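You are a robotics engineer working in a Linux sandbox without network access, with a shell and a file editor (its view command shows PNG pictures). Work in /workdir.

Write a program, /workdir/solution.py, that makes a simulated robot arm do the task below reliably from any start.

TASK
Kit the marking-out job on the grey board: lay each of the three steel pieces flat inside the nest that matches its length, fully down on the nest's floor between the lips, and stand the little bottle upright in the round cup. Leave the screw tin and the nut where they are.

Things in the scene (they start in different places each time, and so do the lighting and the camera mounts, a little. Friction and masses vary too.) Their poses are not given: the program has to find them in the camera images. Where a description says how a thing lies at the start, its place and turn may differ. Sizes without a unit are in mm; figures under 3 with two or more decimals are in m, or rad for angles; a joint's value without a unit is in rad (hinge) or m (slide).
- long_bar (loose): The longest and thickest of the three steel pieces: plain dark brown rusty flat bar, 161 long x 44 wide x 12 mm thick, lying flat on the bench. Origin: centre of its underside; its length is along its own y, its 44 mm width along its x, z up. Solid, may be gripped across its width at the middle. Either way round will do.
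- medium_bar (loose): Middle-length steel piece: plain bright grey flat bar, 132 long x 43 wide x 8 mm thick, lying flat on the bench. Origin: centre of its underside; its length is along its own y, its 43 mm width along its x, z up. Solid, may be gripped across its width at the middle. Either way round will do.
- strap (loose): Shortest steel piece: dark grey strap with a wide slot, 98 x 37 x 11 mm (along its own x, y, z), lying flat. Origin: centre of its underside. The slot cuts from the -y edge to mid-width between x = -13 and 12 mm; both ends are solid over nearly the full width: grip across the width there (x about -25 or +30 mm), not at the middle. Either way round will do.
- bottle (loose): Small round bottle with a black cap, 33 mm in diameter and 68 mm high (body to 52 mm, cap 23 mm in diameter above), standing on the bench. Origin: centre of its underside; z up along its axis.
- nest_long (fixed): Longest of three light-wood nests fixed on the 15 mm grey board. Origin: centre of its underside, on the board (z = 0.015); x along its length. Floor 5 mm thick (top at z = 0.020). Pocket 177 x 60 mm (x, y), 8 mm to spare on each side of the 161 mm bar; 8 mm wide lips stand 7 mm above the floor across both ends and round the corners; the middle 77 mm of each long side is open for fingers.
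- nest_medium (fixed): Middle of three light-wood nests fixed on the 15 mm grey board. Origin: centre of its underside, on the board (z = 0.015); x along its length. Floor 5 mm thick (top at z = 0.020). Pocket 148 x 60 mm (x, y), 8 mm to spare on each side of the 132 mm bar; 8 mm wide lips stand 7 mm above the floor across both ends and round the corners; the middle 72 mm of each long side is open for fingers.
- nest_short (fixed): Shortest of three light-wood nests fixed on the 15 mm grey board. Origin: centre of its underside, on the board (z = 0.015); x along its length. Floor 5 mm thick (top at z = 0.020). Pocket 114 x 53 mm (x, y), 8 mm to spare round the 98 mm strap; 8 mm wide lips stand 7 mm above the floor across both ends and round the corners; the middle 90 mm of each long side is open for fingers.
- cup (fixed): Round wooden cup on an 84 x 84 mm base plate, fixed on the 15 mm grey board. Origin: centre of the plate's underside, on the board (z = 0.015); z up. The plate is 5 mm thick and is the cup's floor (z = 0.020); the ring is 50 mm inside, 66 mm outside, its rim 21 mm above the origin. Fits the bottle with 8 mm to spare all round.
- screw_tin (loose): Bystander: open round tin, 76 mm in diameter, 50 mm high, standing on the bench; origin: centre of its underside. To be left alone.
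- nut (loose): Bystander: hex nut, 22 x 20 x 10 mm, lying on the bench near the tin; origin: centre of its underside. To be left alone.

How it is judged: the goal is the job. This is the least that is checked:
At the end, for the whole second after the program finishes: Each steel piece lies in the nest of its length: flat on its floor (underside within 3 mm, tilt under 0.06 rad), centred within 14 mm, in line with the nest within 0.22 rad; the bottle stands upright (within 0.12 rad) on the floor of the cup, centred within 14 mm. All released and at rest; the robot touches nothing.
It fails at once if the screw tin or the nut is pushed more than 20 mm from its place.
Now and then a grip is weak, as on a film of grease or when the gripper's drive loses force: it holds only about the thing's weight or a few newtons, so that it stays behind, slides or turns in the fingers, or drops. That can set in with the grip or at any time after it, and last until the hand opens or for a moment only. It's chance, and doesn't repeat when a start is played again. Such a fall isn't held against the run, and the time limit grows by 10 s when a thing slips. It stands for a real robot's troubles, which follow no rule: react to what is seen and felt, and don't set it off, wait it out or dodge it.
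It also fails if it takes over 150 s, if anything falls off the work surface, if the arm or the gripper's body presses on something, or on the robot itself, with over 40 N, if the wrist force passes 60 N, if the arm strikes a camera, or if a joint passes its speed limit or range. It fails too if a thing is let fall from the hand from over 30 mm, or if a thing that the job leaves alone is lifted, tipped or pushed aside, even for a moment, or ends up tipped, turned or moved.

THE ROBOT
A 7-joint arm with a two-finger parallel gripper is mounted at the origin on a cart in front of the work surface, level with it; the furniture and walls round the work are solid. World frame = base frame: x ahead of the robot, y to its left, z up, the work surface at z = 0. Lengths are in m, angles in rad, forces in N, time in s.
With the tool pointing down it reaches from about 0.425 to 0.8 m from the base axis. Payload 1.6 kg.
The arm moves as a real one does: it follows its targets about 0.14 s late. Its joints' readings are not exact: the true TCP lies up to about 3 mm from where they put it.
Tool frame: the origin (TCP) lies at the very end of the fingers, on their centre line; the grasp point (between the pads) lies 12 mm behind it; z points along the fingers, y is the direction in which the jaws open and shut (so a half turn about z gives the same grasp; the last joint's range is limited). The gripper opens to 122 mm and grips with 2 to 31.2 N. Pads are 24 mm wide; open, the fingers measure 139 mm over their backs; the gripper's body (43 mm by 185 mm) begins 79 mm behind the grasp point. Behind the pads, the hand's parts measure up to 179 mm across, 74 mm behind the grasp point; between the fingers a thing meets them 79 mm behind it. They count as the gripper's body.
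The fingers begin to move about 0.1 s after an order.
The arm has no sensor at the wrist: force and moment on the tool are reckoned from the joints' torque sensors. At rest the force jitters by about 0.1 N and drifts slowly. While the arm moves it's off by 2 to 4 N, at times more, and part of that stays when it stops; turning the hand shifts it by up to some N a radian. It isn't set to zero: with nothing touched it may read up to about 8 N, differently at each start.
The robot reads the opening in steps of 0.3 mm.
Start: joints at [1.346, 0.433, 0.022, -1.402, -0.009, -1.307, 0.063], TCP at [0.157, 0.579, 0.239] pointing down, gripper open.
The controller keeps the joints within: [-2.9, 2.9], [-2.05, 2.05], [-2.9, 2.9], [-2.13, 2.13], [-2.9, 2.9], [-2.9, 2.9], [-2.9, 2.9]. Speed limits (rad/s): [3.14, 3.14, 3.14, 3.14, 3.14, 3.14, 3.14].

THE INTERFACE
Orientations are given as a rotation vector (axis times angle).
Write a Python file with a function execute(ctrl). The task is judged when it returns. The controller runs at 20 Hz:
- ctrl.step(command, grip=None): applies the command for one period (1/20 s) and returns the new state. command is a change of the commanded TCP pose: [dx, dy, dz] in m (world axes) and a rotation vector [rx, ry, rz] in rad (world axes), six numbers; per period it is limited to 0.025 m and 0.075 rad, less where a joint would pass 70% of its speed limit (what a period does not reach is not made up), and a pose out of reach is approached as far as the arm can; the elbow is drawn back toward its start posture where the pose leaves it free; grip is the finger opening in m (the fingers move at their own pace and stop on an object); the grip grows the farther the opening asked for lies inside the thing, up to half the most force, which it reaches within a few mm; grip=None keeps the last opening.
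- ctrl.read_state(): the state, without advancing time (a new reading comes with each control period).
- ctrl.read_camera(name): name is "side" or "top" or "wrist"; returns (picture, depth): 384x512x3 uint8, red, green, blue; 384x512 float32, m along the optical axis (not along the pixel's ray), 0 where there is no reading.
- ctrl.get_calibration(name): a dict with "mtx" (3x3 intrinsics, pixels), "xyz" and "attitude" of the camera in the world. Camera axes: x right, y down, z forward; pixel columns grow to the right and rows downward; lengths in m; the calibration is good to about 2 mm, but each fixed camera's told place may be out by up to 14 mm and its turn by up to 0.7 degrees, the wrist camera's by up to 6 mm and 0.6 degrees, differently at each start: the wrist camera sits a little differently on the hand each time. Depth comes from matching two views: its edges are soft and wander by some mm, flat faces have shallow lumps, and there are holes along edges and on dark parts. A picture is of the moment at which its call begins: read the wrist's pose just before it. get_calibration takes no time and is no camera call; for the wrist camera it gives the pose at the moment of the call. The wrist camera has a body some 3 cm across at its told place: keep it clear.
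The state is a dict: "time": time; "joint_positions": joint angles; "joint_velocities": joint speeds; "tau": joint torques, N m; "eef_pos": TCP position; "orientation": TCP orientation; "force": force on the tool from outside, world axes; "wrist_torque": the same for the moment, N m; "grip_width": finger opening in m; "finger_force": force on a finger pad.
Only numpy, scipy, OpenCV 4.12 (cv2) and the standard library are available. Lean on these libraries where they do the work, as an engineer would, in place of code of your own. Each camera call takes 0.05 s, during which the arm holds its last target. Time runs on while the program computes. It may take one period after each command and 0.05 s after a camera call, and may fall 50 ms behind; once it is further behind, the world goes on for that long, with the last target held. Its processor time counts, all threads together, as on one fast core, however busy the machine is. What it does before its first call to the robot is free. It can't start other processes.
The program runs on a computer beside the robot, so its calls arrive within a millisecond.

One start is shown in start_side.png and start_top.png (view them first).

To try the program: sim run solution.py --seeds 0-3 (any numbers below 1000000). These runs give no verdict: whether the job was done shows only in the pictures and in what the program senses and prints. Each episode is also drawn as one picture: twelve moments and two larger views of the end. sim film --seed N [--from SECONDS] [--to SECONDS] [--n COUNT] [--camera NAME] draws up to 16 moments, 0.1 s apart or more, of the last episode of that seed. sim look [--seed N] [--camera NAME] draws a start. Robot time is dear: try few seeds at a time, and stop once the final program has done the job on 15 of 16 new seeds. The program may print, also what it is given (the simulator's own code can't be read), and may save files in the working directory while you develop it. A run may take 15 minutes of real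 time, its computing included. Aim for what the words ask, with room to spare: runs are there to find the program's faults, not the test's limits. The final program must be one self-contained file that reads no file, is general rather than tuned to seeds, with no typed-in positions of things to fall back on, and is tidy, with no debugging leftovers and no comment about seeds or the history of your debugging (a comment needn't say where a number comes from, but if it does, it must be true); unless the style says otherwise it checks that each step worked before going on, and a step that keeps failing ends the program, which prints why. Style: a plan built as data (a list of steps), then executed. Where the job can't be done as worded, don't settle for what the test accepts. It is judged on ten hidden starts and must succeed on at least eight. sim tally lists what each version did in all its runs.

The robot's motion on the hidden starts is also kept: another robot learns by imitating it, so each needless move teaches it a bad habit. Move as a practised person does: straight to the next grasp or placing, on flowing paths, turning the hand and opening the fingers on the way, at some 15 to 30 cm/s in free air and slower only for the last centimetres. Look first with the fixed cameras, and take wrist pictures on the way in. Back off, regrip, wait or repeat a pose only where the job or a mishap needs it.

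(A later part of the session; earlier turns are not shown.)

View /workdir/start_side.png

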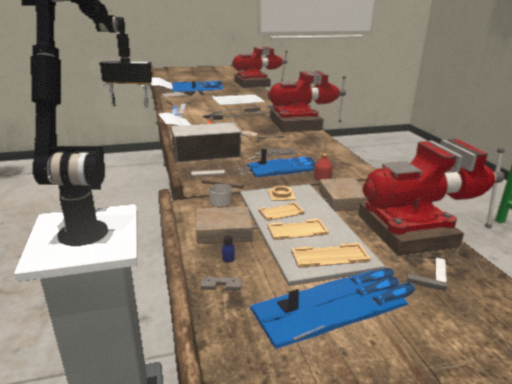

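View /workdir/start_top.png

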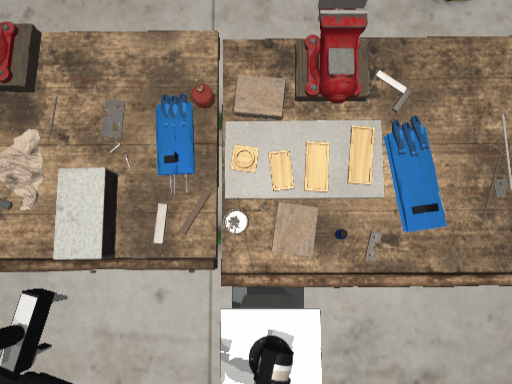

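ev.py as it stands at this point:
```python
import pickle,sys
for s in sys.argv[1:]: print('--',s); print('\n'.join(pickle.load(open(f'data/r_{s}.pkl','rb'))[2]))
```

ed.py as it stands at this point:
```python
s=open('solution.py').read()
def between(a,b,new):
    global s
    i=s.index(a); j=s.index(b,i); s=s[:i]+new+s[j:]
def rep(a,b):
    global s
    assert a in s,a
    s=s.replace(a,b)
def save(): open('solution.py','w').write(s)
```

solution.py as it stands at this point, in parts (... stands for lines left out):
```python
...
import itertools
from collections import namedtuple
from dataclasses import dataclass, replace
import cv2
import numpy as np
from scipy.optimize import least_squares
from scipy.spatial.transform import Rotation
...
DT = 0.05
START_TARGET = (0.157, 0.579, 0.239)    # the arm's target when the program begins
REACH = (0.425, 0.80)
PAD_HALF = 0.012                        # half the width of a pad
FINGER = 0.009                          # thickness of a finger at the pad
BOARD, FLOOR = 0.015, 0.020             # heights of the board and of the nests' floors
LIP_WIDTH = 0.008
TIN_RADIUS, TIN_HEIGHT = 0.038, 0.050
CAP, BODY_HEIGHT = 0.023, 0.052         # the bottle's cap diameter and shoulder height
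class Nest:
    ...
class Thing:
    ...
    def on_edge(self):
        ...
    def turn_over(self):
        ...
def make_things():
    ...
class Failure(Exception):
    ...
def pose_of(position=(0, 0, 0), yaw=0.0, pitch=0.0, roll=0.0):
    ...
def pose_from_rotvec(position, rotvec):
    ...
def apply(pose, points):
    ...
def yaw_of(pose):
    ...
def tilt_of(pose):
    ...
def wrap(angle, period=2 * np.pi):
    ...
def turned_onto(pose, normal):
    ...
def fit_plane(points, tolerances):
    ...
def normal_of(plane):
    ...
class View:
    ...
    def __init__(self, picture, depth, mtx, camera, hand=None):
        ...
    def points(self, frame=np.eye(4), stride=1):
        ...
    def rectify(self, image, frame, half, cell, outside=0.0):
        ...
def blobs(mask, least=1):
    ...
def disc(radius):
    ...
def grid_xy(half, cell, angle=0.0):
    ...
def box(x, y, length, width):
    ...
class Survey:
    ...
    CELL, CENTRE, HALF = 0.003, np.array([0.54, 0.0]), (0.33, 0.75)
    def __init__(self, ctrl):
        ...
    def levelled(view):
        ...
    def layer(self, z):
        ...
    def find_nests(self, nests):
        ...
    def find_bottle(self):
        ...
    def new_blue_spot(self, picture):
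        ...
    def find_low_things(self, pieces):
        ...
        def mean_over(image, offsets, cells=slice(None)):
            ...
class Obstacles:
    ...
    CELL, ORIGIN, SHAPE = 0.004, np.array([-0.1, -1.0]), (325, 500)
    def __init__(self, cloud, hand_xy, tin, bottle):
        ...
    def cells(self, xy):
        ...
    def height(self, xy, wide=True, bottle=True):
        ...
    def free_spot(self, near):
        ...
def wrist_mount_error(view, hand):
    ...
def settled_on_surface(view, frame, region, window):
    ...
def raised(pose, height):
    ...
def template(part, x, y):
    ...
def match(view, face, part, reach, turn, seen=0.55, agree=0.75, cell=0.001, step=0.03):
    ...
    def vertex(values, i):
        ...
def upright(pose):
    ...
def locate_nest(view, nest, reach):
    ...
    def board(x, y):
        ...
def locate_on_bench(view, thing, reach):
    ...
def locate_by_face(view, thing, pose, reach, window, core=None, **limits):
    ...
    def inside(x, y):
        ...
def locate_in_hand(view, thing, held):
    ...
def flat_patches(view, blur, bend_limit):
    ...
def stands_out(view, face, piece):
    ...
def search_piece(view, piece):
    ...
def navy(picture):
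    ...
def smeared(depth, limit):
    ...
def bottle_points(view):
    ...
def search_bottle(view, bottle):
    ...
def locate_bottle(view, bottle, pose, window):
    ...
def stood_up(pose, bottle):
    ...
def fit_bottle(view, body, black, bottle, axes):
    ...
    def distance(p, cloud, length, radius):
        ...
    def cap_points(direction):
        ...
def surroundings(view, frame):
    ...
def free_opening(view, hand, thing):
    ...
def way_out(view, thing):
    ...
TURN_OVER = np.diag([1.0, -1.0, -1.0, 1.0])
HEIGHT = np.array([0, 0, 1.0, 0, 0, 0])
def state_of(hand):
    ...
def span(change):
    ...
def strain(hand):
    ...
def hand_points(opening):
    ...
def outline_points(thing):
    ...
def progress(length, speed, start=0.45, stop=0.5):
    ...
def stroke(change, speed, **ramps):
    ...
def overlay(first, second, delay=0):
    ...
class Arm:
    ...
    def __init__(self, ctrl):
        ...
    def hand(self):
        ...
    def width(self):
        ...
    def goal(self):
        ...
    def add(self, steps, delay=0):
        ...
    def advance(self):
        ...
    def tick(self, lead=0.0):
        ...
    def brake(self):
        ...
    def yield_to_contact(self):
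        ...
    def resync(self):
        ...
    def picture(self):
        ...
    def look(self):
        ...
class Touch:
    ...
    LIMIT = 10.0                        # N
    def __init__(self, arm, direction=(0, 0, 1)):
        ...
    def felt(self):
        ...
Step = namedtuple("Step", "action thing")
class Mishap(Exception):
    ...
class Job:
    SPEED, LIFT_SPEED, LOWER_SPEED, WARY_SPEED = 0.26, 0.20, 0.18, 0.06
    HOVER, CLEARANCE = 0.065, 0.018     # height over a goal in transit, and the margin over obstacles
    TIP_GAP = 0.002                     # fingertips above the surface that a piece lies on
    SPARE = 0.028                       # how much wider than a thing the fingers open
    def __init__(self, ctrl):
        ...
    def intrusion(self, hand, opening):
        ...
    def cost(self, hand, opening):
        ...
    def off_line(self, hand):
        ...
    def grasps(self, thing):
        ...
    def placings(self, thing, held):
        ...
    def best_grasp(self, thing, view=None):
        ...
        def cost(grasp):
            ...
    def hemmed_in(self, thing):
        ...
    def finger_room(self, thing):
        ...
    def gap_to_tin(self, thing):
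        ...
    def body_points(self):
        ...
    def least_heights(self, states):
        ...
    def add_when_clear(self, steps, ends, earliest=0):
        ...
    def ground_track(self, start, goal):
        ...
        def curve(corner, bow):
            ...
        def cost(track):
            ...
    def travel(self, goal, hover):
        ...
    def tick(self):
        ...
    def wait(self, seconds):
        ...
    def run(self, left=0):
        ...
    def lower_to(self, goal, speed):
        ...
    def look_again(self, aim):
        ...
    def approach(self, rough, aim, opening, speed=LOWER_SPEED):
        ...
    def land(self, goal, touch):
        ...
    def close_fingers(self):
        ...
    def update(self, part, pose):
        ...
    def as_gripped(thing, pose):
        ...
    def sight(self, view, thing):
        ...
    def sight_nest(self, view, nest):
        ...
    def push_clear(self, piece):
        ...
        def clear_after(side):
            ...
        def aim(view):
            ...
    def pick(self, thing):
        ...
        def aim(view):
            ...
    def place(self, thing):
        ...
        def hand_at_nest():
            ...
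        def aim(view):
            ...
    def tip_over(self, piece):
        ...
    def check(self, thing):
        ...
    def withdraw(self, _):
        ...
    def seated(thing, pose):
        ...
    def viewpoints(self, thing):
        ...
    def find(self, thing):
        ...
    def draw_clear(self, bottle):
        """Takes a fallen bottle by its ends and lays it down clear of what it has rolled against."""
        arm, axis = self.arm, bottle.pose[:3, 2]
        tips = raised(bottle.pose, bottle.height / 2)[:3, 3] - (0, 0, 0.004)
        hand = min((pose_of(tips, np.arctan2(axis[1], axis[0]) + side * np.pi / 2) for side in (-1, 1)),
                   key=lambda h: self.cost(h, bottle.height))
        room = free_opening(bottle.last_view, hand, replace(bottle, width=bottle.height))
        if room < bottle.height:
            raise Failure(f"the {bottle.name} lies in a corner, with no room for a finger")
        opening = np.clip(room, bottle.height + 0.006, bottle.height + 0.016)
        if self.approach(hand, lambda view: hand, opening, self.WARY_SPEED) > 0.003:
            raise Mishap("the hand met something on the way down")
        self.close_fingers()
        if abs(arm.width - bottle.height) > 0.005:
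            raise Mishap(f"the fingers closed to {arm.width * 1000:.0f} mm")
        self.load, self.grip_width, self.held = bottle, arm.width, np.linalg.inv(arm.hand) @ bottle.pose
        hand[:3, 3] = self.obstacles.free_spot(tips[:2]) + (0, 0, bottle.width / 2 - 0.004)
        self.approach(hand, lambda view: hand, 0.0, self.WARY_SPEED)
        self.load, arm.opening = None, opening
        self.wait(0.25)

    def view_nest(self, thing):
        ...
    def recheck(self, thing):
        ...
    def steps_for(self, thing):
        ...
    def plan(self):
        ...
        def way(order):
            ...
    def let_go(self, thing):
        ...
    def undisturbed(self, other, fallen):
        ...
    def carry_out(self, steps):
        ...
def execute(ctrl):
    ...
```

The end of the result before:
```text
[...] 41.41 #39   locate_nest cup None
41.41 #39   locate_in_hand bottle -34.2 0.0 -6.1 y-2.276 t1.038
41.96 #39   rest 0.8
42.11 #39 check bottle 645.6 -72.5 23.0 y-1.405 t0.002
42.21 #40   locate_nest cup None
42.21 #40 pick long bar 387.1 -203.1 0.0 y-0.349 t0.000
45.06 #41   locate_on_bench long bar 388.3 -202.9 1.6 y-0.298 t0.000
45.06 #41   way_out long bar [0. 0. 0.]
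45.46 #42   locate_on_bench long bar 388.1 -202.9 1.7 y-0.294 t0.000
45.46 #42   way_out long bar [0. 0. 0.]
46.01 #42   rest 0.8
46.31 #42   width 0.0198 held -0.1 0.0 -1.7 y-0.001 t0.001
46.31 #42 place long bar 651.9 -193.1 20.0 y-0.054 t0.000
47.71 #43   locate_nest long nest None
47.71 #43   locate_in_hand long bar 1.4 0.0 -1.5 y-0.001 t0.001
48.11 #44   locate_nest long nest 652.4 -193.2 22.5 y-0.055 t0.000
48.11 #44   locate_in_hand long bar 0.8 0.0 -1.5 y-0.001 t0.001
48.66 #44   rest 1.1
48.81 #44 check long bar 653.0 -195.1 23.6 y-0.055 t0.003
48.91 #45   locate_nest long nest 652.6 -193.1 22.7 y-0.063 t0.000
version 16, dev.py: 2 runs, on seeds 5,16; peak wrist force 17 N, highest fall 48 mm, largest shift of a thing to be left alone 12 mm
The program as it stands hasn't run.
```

```bash
cd /workdir && python3 ev.py 16 | sed -n '/INJECT/,/place bottle/p'; python3 ev.py 5 | sed -n '/INJECT/,/place bottle/p'; sim film --seed 16 --from 17.2 --to 32 --n 16 --camera wrist; cat run.log | head -30
```

```text
17.28 INJECT
17.73 #16 MISHAP it slipped from the fingers
17.73 #16 find bottle 520.3 136.2 84.5 y0.002 t0.002
19.18 #17   search_bottle bottle 500.6 136.0 33.2 y1.521 t1.927
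19.38 #18   search_bottle bottle 504.7 134.0 34.9 y1.577 t1.928
19.58 #19   search_bottle bottle 506.0 132.6 36.4 y1.546 t1.948
19.78 #20   search_bottle bottle 508.7 131.3 36.6 y1.540 t1.925
19.98 #21   search_bottle bottle 500.9 136.9 33.1 y1.590 t1.924
20.18 #22   search_bottle bottle 504.3 133.6 35.4 y1.543 t1.940
20.54 #23   search_bottle bottle 507.3 133.2 36.4 y1.615 t1.938
20.74 #24   search_bottle bottle 508.2 132.0 36.7 y1.585 t1.932
20.74 #24   locate_nest cup None
20.74 #24 draw_clear bottle 508.2 132.0 36.7 y1.585 t1.932
23.59 #26   rest 0.0
23.89 #26 MISHAP the fingers closed to 55 mm
23.89 #26 find bottle 508.2 132.0 36.7 y1.585 t1.932
25.44 #27   search_bottle bottle 500.0 132.7 32.9 y1.486 t1.958
25.64 #28   search_bottle bottle 499.2 132.6 32.8 y1.424 t1.964
25.64 #28   locate_nest cup None
25.64 #28 draw_clear bottle 499.2 132.6 32.8 y1.424 t1.964
28.04 #30   rest 0.6
30.34 #32   rest 14.8
30.59 #32 find bottle 498.7 131.9 33.8 y1.416 t1.965
32.09 #33   search_bottle bottle 526.5 207.6 18.3 y1.111 t1.610
32.29 #34   search_bottle bottle 527.2 207.1 18.0 y1.074 t1.596
32.29 #34   locate_nest cup None
32.29 #34 view_nest bottle 527.2 207.1 18.0 y1.074 t1.596
33.84 #35   locate_nest cup 645.4 -72.8 22.2 y-1.406 t0.000
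33.84 #35 pick bottle 527.2 207.1 18.0 y1.074 t1.596
37.61 #37   rest 1.0
37.91 #37   width 0.0322 held -33.1 0.0 -10.0 y-2.276 t1.038
37.91 #37 place bottle 645.4 -72.8 22.2 y-1.406 t0.000
3.96 INJECT
4.41 #6 MISHAP it slipped from the fingers
4.41 #6 find bottle 466.6 243.1 87.1 y-0.380 t0.004
5.91 #7   search_bottle bottle 492.9 166.8 15.3 y2.765 t1.604
6.11 #8   search_bottle bottle 491.4 167.4 15.4 y-3.070 t1.618
6.11 #8   locate_nest cup None
6.11 #8 draw_clear bottle 491.4 167.4 15.4 y-3.070 t1.618
8.71 #10   rest 0.0
11.51 #12   rest 0.0
11.76 #12 find bottle 551.2 208.4 18.4 y-3.053 t1.617
13.36 #13   search_bottle bottle 552.8 210.5 17.5 y-1.747 t1.581
13.56 #14   search_bottle bottle 552.3 209.7 17.9 y-2.840 t1.603
13.56 #14   locate_nest cup None
13.56 #14 view_nest bottle 552.3 209.7 17.9 y-2.840 t1.603
15.61 #15   locate_nest cup 612.4 -156.9 21.1 y0.124 t0.000
15.61 #15 pick bottle 552.3 209.7 17.9 y-2.840 t1.603
20.04 #17   rest 0.1
20.34 #17   width 0.0322 held -32.8 0.0 -8.8 y3.118 t1.044
20.34 #17 place bottle 612.4 -156.9 21.1 y0.124 t0.000
picture: /workdir/pics/part_4_16.png
seed 16: ran (51.52 s, 0.67 s of it while the program computed)
  peaks (forces smoothed over 0.04 s; joint_speed as a share of its limit): {'wrist_N': 16.6, 'joint_speed': 0.47}
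  printed:
    key 34269305
    medium bar in nest: 0.9 -0.9 0.1 y0.000 t0.002
    strap in nest: 0.2 0.3 0.1 y0.007 t0.007
    place bottle: it slipped from the fingers
    draw_clear bottle: the fingers closed to 55 mm
    bottle in nest: -1.0 0.7 0.3 y0.001 t0.000
    long bar in nest: 0.6 -1.8 0.1 y0.011 t0.008
    Done: all three pieces lie in their nests and the bottle stands in the cup.
seed 5: ran (45.83 s, 0.68 s of it while the program computed)
  peaks (forces smoothed over 0.04 s; joint_speed as a share of its limit): {'wrist_N': 7.95, 'joint_speed': 0.52}
  printed:
    key 35110620
    place bottle: it slipped from the fingers
    bottle in nest: 0.7 1.3 0.6 y-2.093 t0.000
    long bar in nest: 0.0 -1.7 0.0 y0.003 t0.003
    medium bar in nest: 0.7 -0.6 -0.0 y0.010 t0.003
    strap in nest: -0.3 0.4 -0.0 y0.010 t0.002
    Done: all three pieces lie in their nests and the bottle stands in the cup.
seed 5 drawn, picture: /workdir/pics/film_79_5.png
seed 16 drawn, picture: /workdir/pics/film_79_16.png
2 run
```

```bash
cd /workdir && python3 - <<'E'
from ed import *
rep('''        hand[:3, 3] = self.obstacles.free_spot(tips[:2]) + (0, 0, bottle.width / 2 - 0.004)
''','''        middle_height = (bottle.width + abs(axis[2]) * bottle.height) / 2
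        hand[:3, 3] = self.obstacles.free_spot(tips[:2]) + (0, 0, middle_height - 0.004)
''')
save()
E
awk 'length>120' solution.py; python3 - <<'E'
import ast,re
s=open('/workdir/solution.py').read()
t=ast.parse(s)
names=[n.name for n in ast.walk(t) if isinstance(n,(ast.FunctionDef,ast.ClassDef))]+[n.id for n in ast.walk(t) if isinstance(n,ast.Name) and isinstance(n.ctx,ast.Store)]+[n.attr for n in ast.walk(t) if isinstance(n,ast.Attribute) and isinstance(n.ctx,ast.Store)]
print([n for n in set(names) if len(re.findall(r'\b'+n+r'\b',s))<2])
E
sim run solution.py --seeds 200-207 | sed 's/(forces smoothed.*limit)//'; sim tally | tail -2
```

```text
['execute']
seed 200: ran (32.95 s, 0.25 s of it while the program computed)
  peaks : {'wrist_N': 10.58, 'joint_speed': 0.31}
  printed:
    Done: all three pieces lie in their nests and the bottle stands in the cup.
seed 201: ran (29.22 s, 0.22 s of it while the program computed)
  peaks : {'wrist_N': 6.07, 'joint_speed': 0.2}
  printed:
    place medium bar: it slipped from the fingers
    Done: all three pieces lie in their nests and the bottle stands in the cup.
seed 202: ran (28.54 s, 0.19 s of it while the program computed)
  peaks : {'wrist_N': 4.25, 'joint_speed': 0.22}
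  printed:
    Done: all three pieces lie in their nests and the bottle stands in the cup.
seed 203: ran (28.07 s, 0.12 s of it while the program computed)
  peaks : {'wrist_N': 7.31, 'joint_speed': 0.19}
  printed:
    Done: all three pieces lie in their nests and the bottle stands in the cup.
seed 204: ran (30.17 s, 0.28 s of it while the program computed)
  peaks : {'wrist_N': 3.86, 'joint_speed': 0.21}
  printed:
    place bottle: it slipped from the fingers
    Done: all three pieces lie in their nests and the bottle stands in the cup.
seed 205: ran (26.92 s, 0.17 s of it while the program computed)
  peaks : {'wrist_N': 5.37, 'joint_speed': 0.19}
  printed:
    Done: all three pieces lie in their nests and the bottle stands in the cup.
seed 206: ran (27.97 s, 0.12 s of it while the program computed)
  peaks : {'wrist_N': 3.53, 'joint_speed': 0.2}
  printed:
    Done: all three pieces lie in their nests and the bottle stands in the cup.
seed 207: ran (29.58 s, 0.38 s of it while the program computed)
  peaks : {'wrist_N': 4.51, 'joint_speed': 0.23}
  printed:
    place medium bar: it slipped from the fingers
    Done: all three pieces lie in their nests and the bottle stands in the cup.
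seed 200 drawn, picture: /workdir/pics/film_87_200.png
seed 201 drawn, picture: /workdir/pics/film_87_201.png
seed 202 drawn, picture: /workdir/pics/film_87_202.png
seed 203 drawn, picture: /workdir/pics/film_87_203.png
seed 204 drawn, picture: /workdir/pics/film_87_204.png
seed 205 drawn, picture: /workdir/pics/film_87_205.png
seed 206 drawn, picture: /workdir/pics/film_87_206.png
seed 207 drawn, picture: /workdir/pics/film_87_207.png
8 run
version 16, dev.py: 2 runs, on seeds 5,16; peak wrist force 17 N, highest fall 48 mm, largest shift of a thing to be left alone 12 mm
version 17, solution.py as it stands: 8 runs, on seeds 200-207; peak wrist force 11 N, highest fall 0 mm, largest shift of a thing to be left alone 0 mm
```

```bash
cd /workdir && sim run solution.py --seeds 208-215 | sed 's/(forces smoothed.*limit)//'; sim tally | tail -1
python3 - <<'E'
import cv2,glob,numpy as np
for name,seeds in (('a',range(200,208)),('b',range(208,216))):
    ims=[]
    for s in seeds:
        f=sorted(glob.glob(f'pics/film_*_{s}.png'))[-1]; im=cv2.imread(f)[675:,600:][50:340,130:530]
        im=cv2.resize(im,None,fx=1.5,fy=1.5,interpolation=cv2.INTER_CUBIC); cv2.putText(im,str(s),(5,25),0,.8,(0,255,255),2); ims.append(im)
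    ims.append(np.zeros_like(im))
    cv2.imwrite(name+'.png',np.vstack([np.hstack(ims[i:i+3]) for i in (0,3,6)]))
E
```

View /workdir/a.png

View /workdir/b.png

```text
seed 208: ran (26.65 s, 0.2 s of it while the program computed)
  peaks : {'wrist_N': 6.12, 'joint_speed': 0.21}
  printed:
    Done: all three pieces lie in their nests and the bottle stands in the cup.
seed 209: ran (31.58 s, 0.08 s of it while the program computed)
  peaks : {'wrist_N': 6.38, 'joint_speed': 0.37}
  printed:
    Done: all three pieces lie in their nests and the bottle stands in the cup.
seed 210: ran (26.12 s, 0.12 s of it while the program computed)
  peaks : {'wrist_N': 5.14, 'joint_speed': 0.23}
  printed:
    Done: all three pieces lie in their nests and the bottle stands in the cup.
seed 211: ran (25.62 s, 0.07 s of it while the program computed)
  peaks : {'wrist_N': 8.88, 'joint_speed': 0.22}
  printed:
    Done: all three pieces lie in their nests and the bottle stands in the cup.
seed 212: ran (32.47 s, 0.17 s of it while the program computed)
  peaks : {'wrist_N': 6.89, 'joint_speed': 0.39}
  printed:
    Done: all three pieces lie in their nests and the bottle stands in the cup.
seed 213: ran (26.2 s, 0.05 s of it while the program computed)
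  peaks : {'wrist_N': 5.95, 'joint_speed': 0.22}
  printed:
    Done: all three pieces lie in their nests and the bottle stands in the cup.
seed 214: ran (27.07 s, 0.12 s of it while the program computed)
  peaks : {'wrist_N': 3.14, 'joint_speed': 0.2}
  printed:
    Done: all three pieces lie in their nests and the bottle stands in the cup.
seed 215: ran (26.52 s, 0.22 s of it while the program computed)
  peaks : {'wrist_N': 12.4, 'joint_speed': 0.25}
  printed:
    Done: all three pieces lie in their nests and the bottle stands in the cup.
seed 208 drawn, picture: /workdir/pics/film_95_208.png
seed 209 drawn, picture: /workdir/pics/film_95_209.png
seed 210 drawn, picture: /workdir/pics/film_95_210.png
seed 211 drawn, picture: /workdir/pics/film_95_211.png
seed 212 drawn, picture: /workdir/pics/film_95_212.png
seed 213 drawn, picture: /workdir/pics/film_95_213.png
seed 214 drawn, picture: /workdir/pics/film_95_214.png
seed 215 drawn, picture: /workdir/pics/film_95_215.png
8 run
version 17, solution.py as it stands: 16 runs, on seeds 200-215; peak wrist force 12 N, highest fall 0 mm, largest shift of a thing to be left alone 0 mm
```

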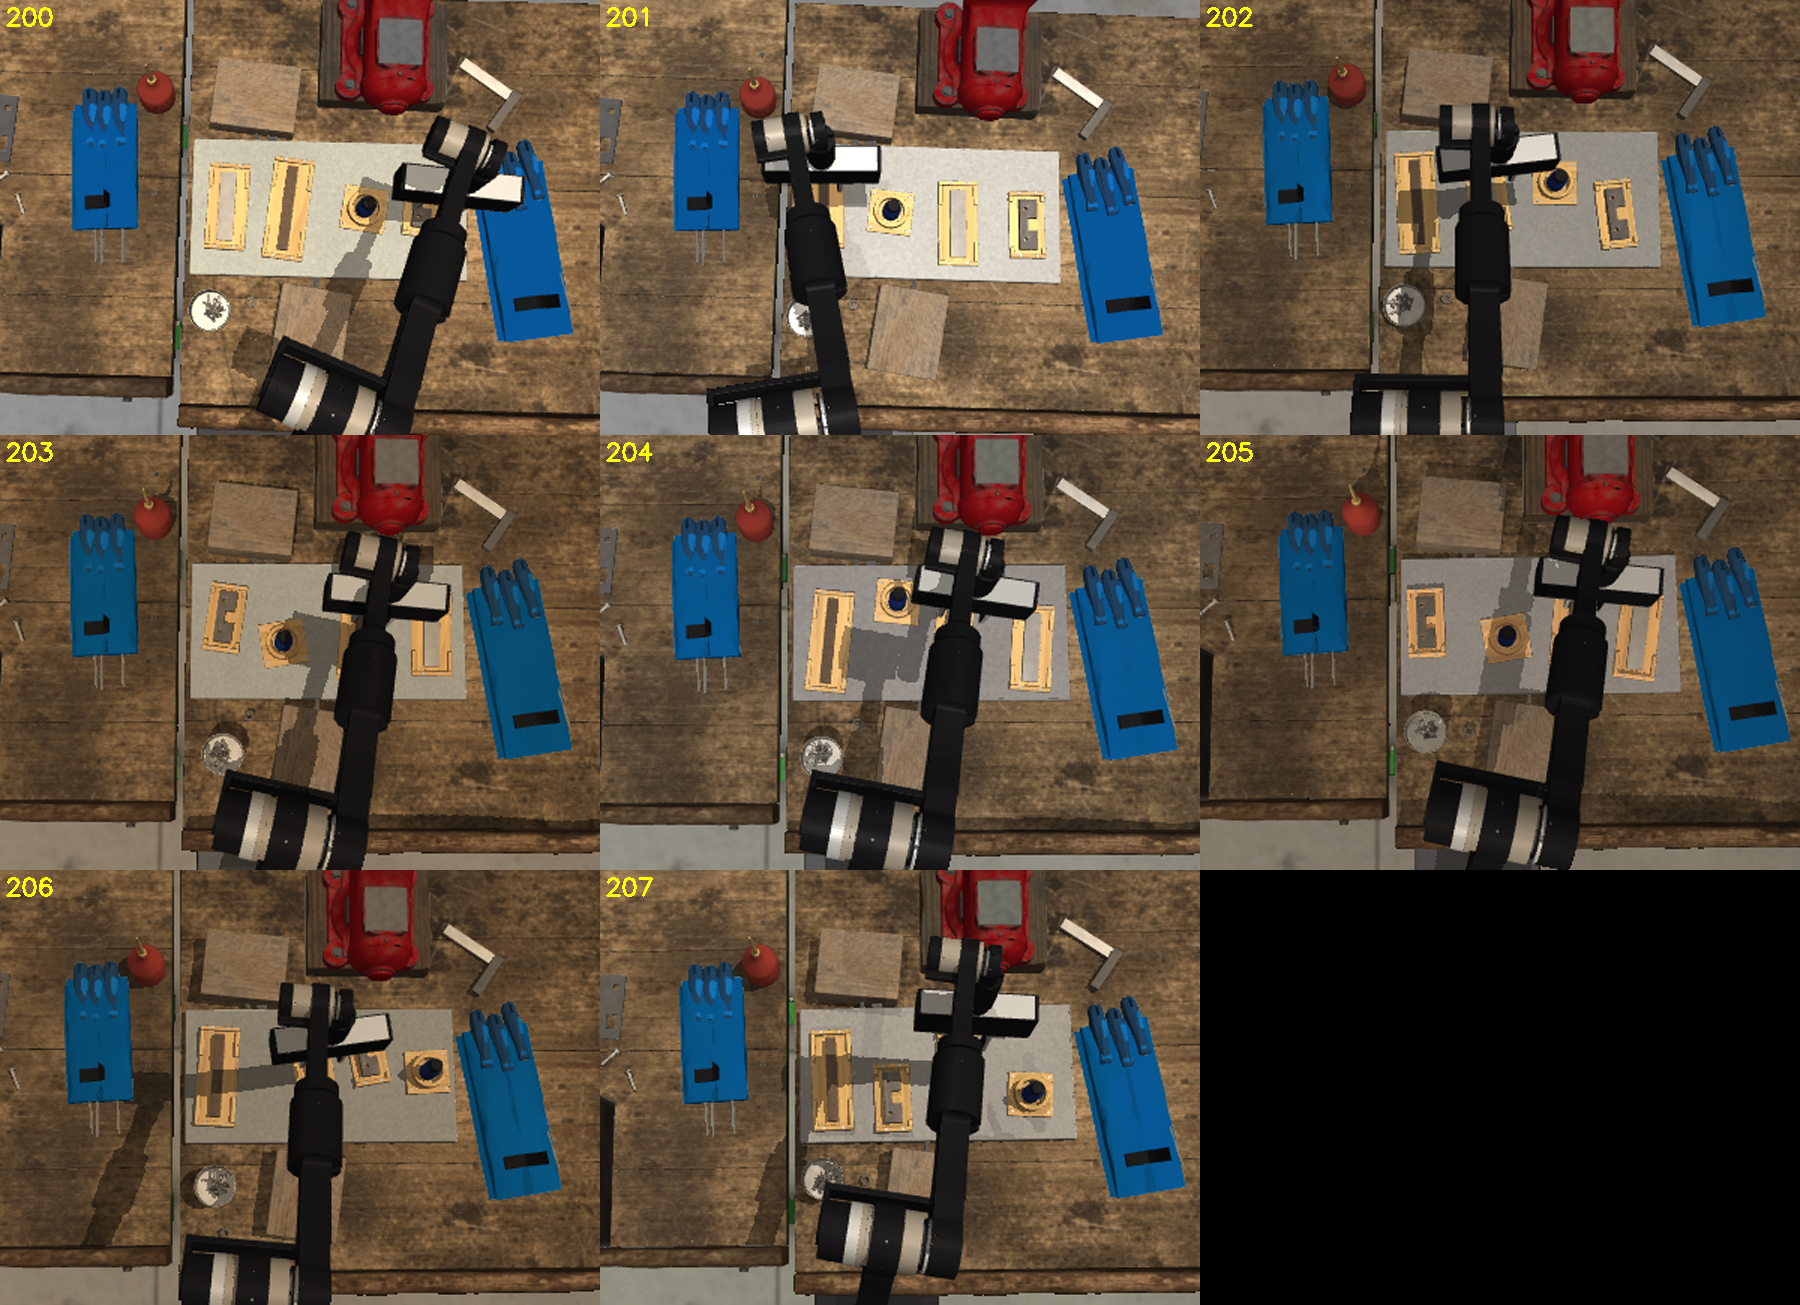

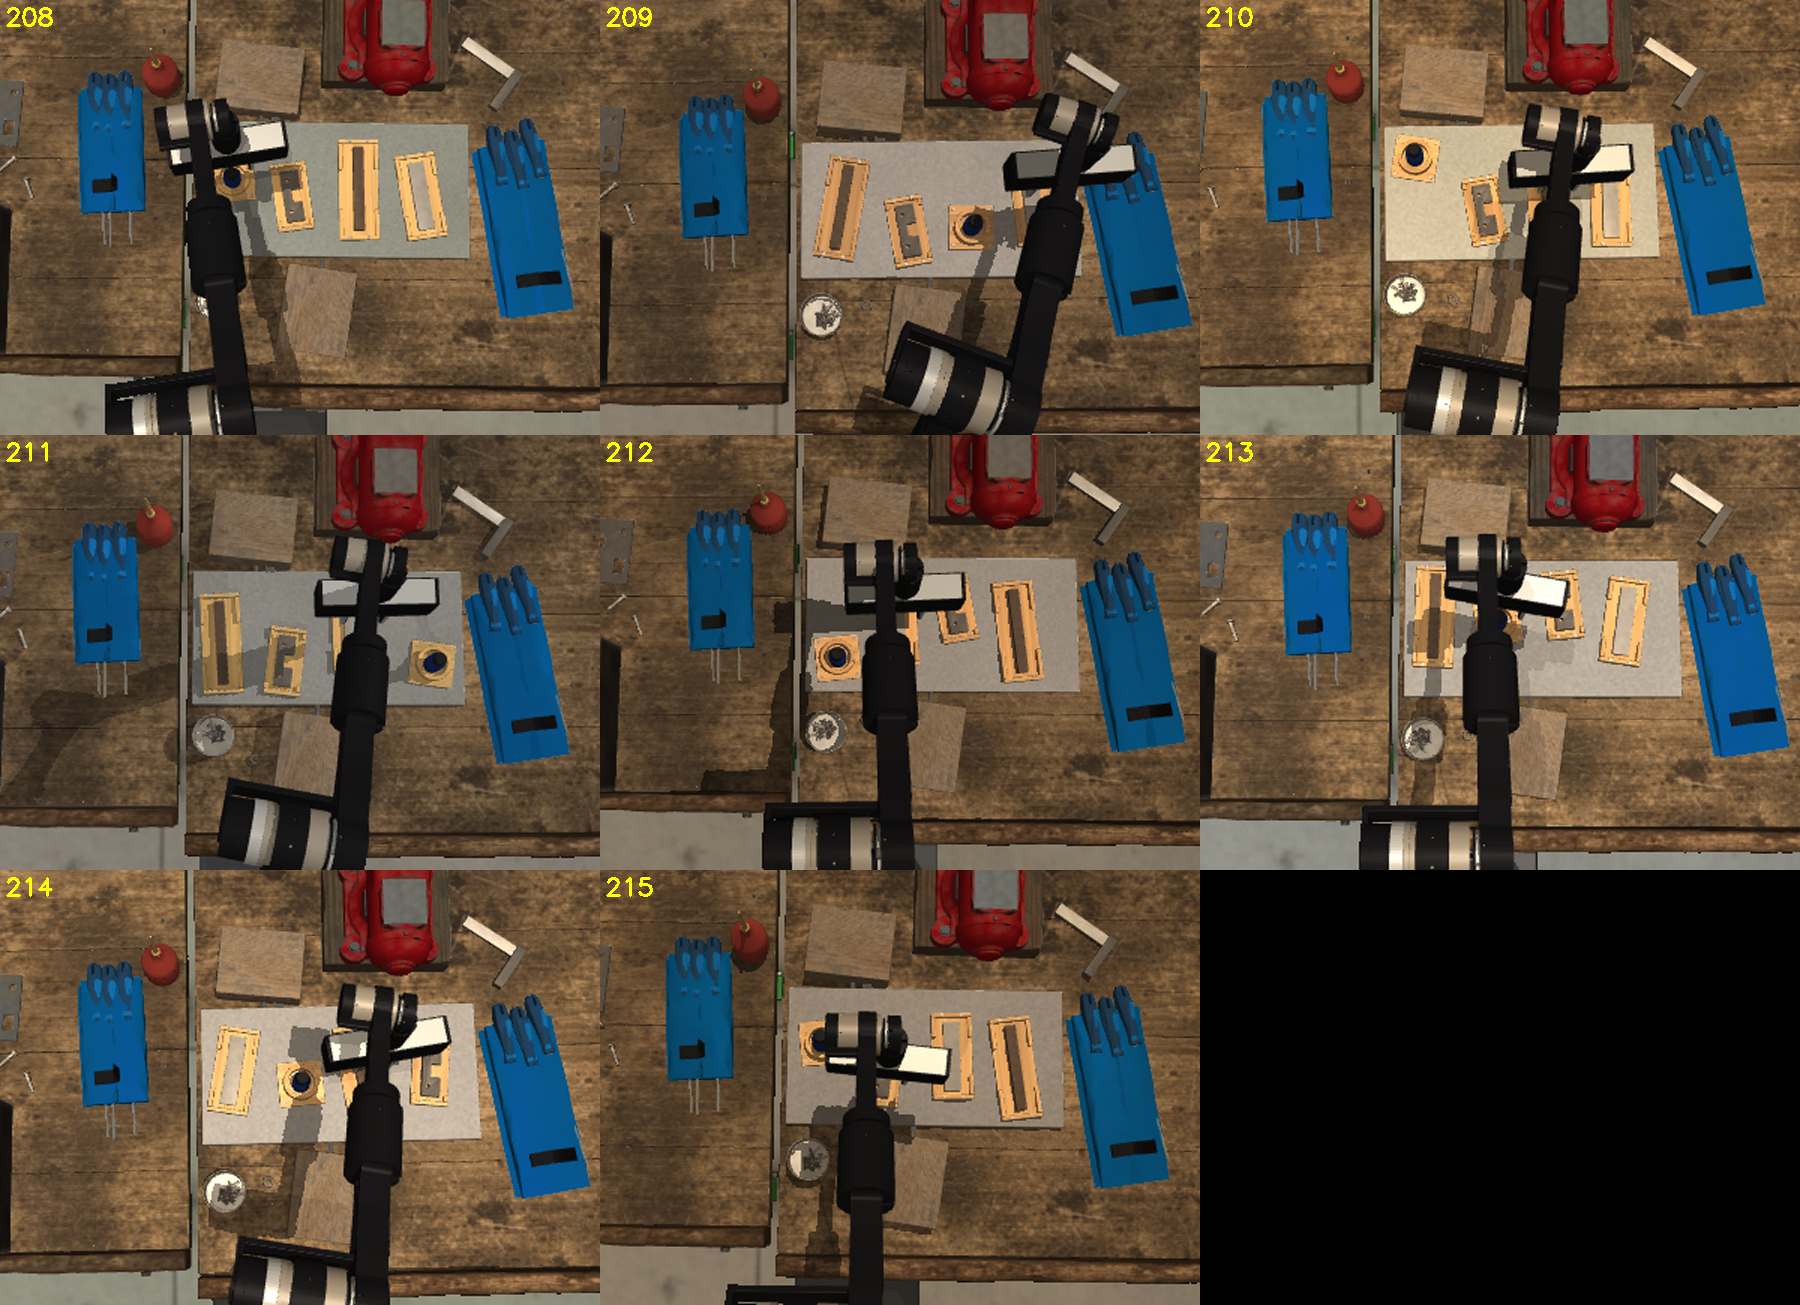

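```bash
cd /workdir && python3 - <<'E'
import cv2,glob,numpy as np
ims=[]
for s in range(200,216):
    f=sorted(glob.glob(f'pics/film_*_{s}.png'))[-1]; im=cv2.resize(cv2.imread(f)[675:,:600],None,fx=.7,fy=.7,interpolation=cv2.INTER_AREA); cv2.putText(im,str(s),(5,45),0,.8,(0,255,255),2); ims.append(im)
cv2.imwrite('a.png',np.vstack([np.hstack(ims[i:i+4]) for i in (0,4,8,12)]))
E
grep -n -i -E "seed|debug|todo|pickle|open\(" solution.py
```

View /workdir/a.png

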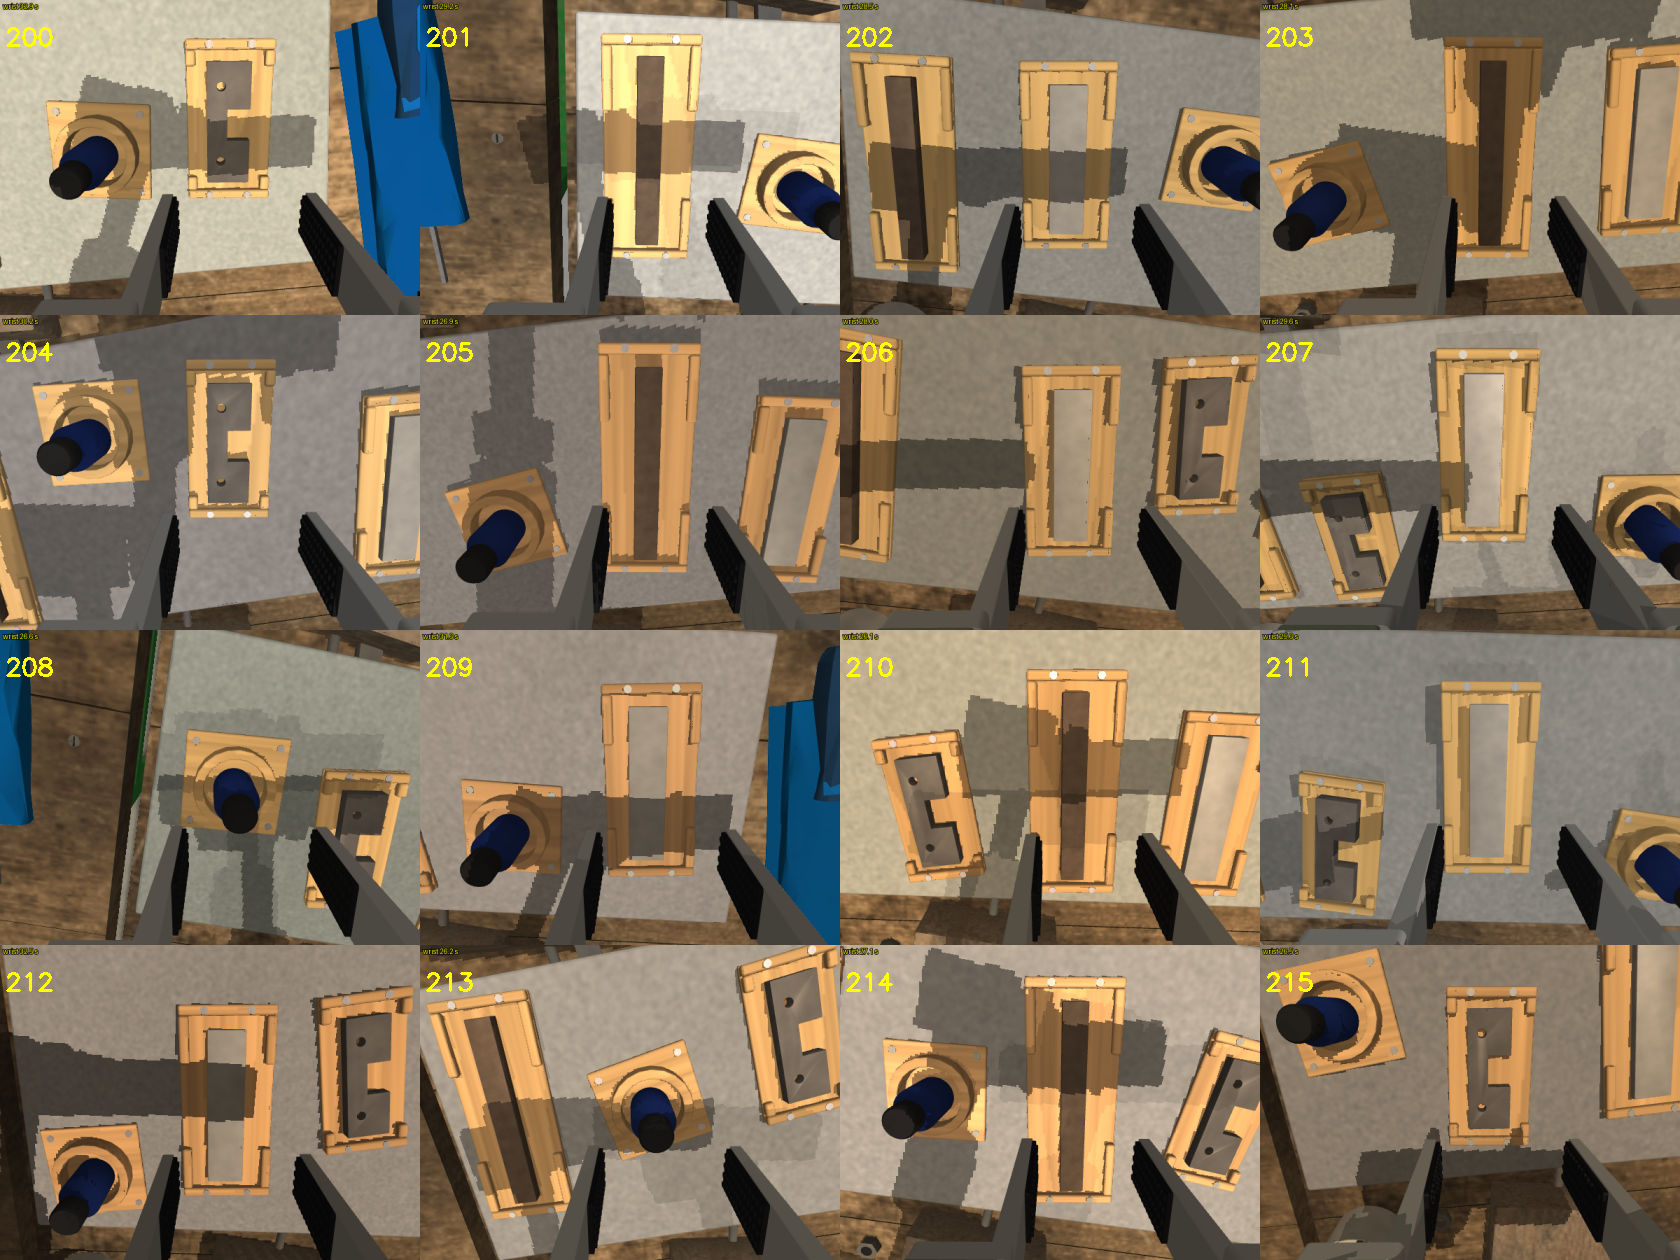

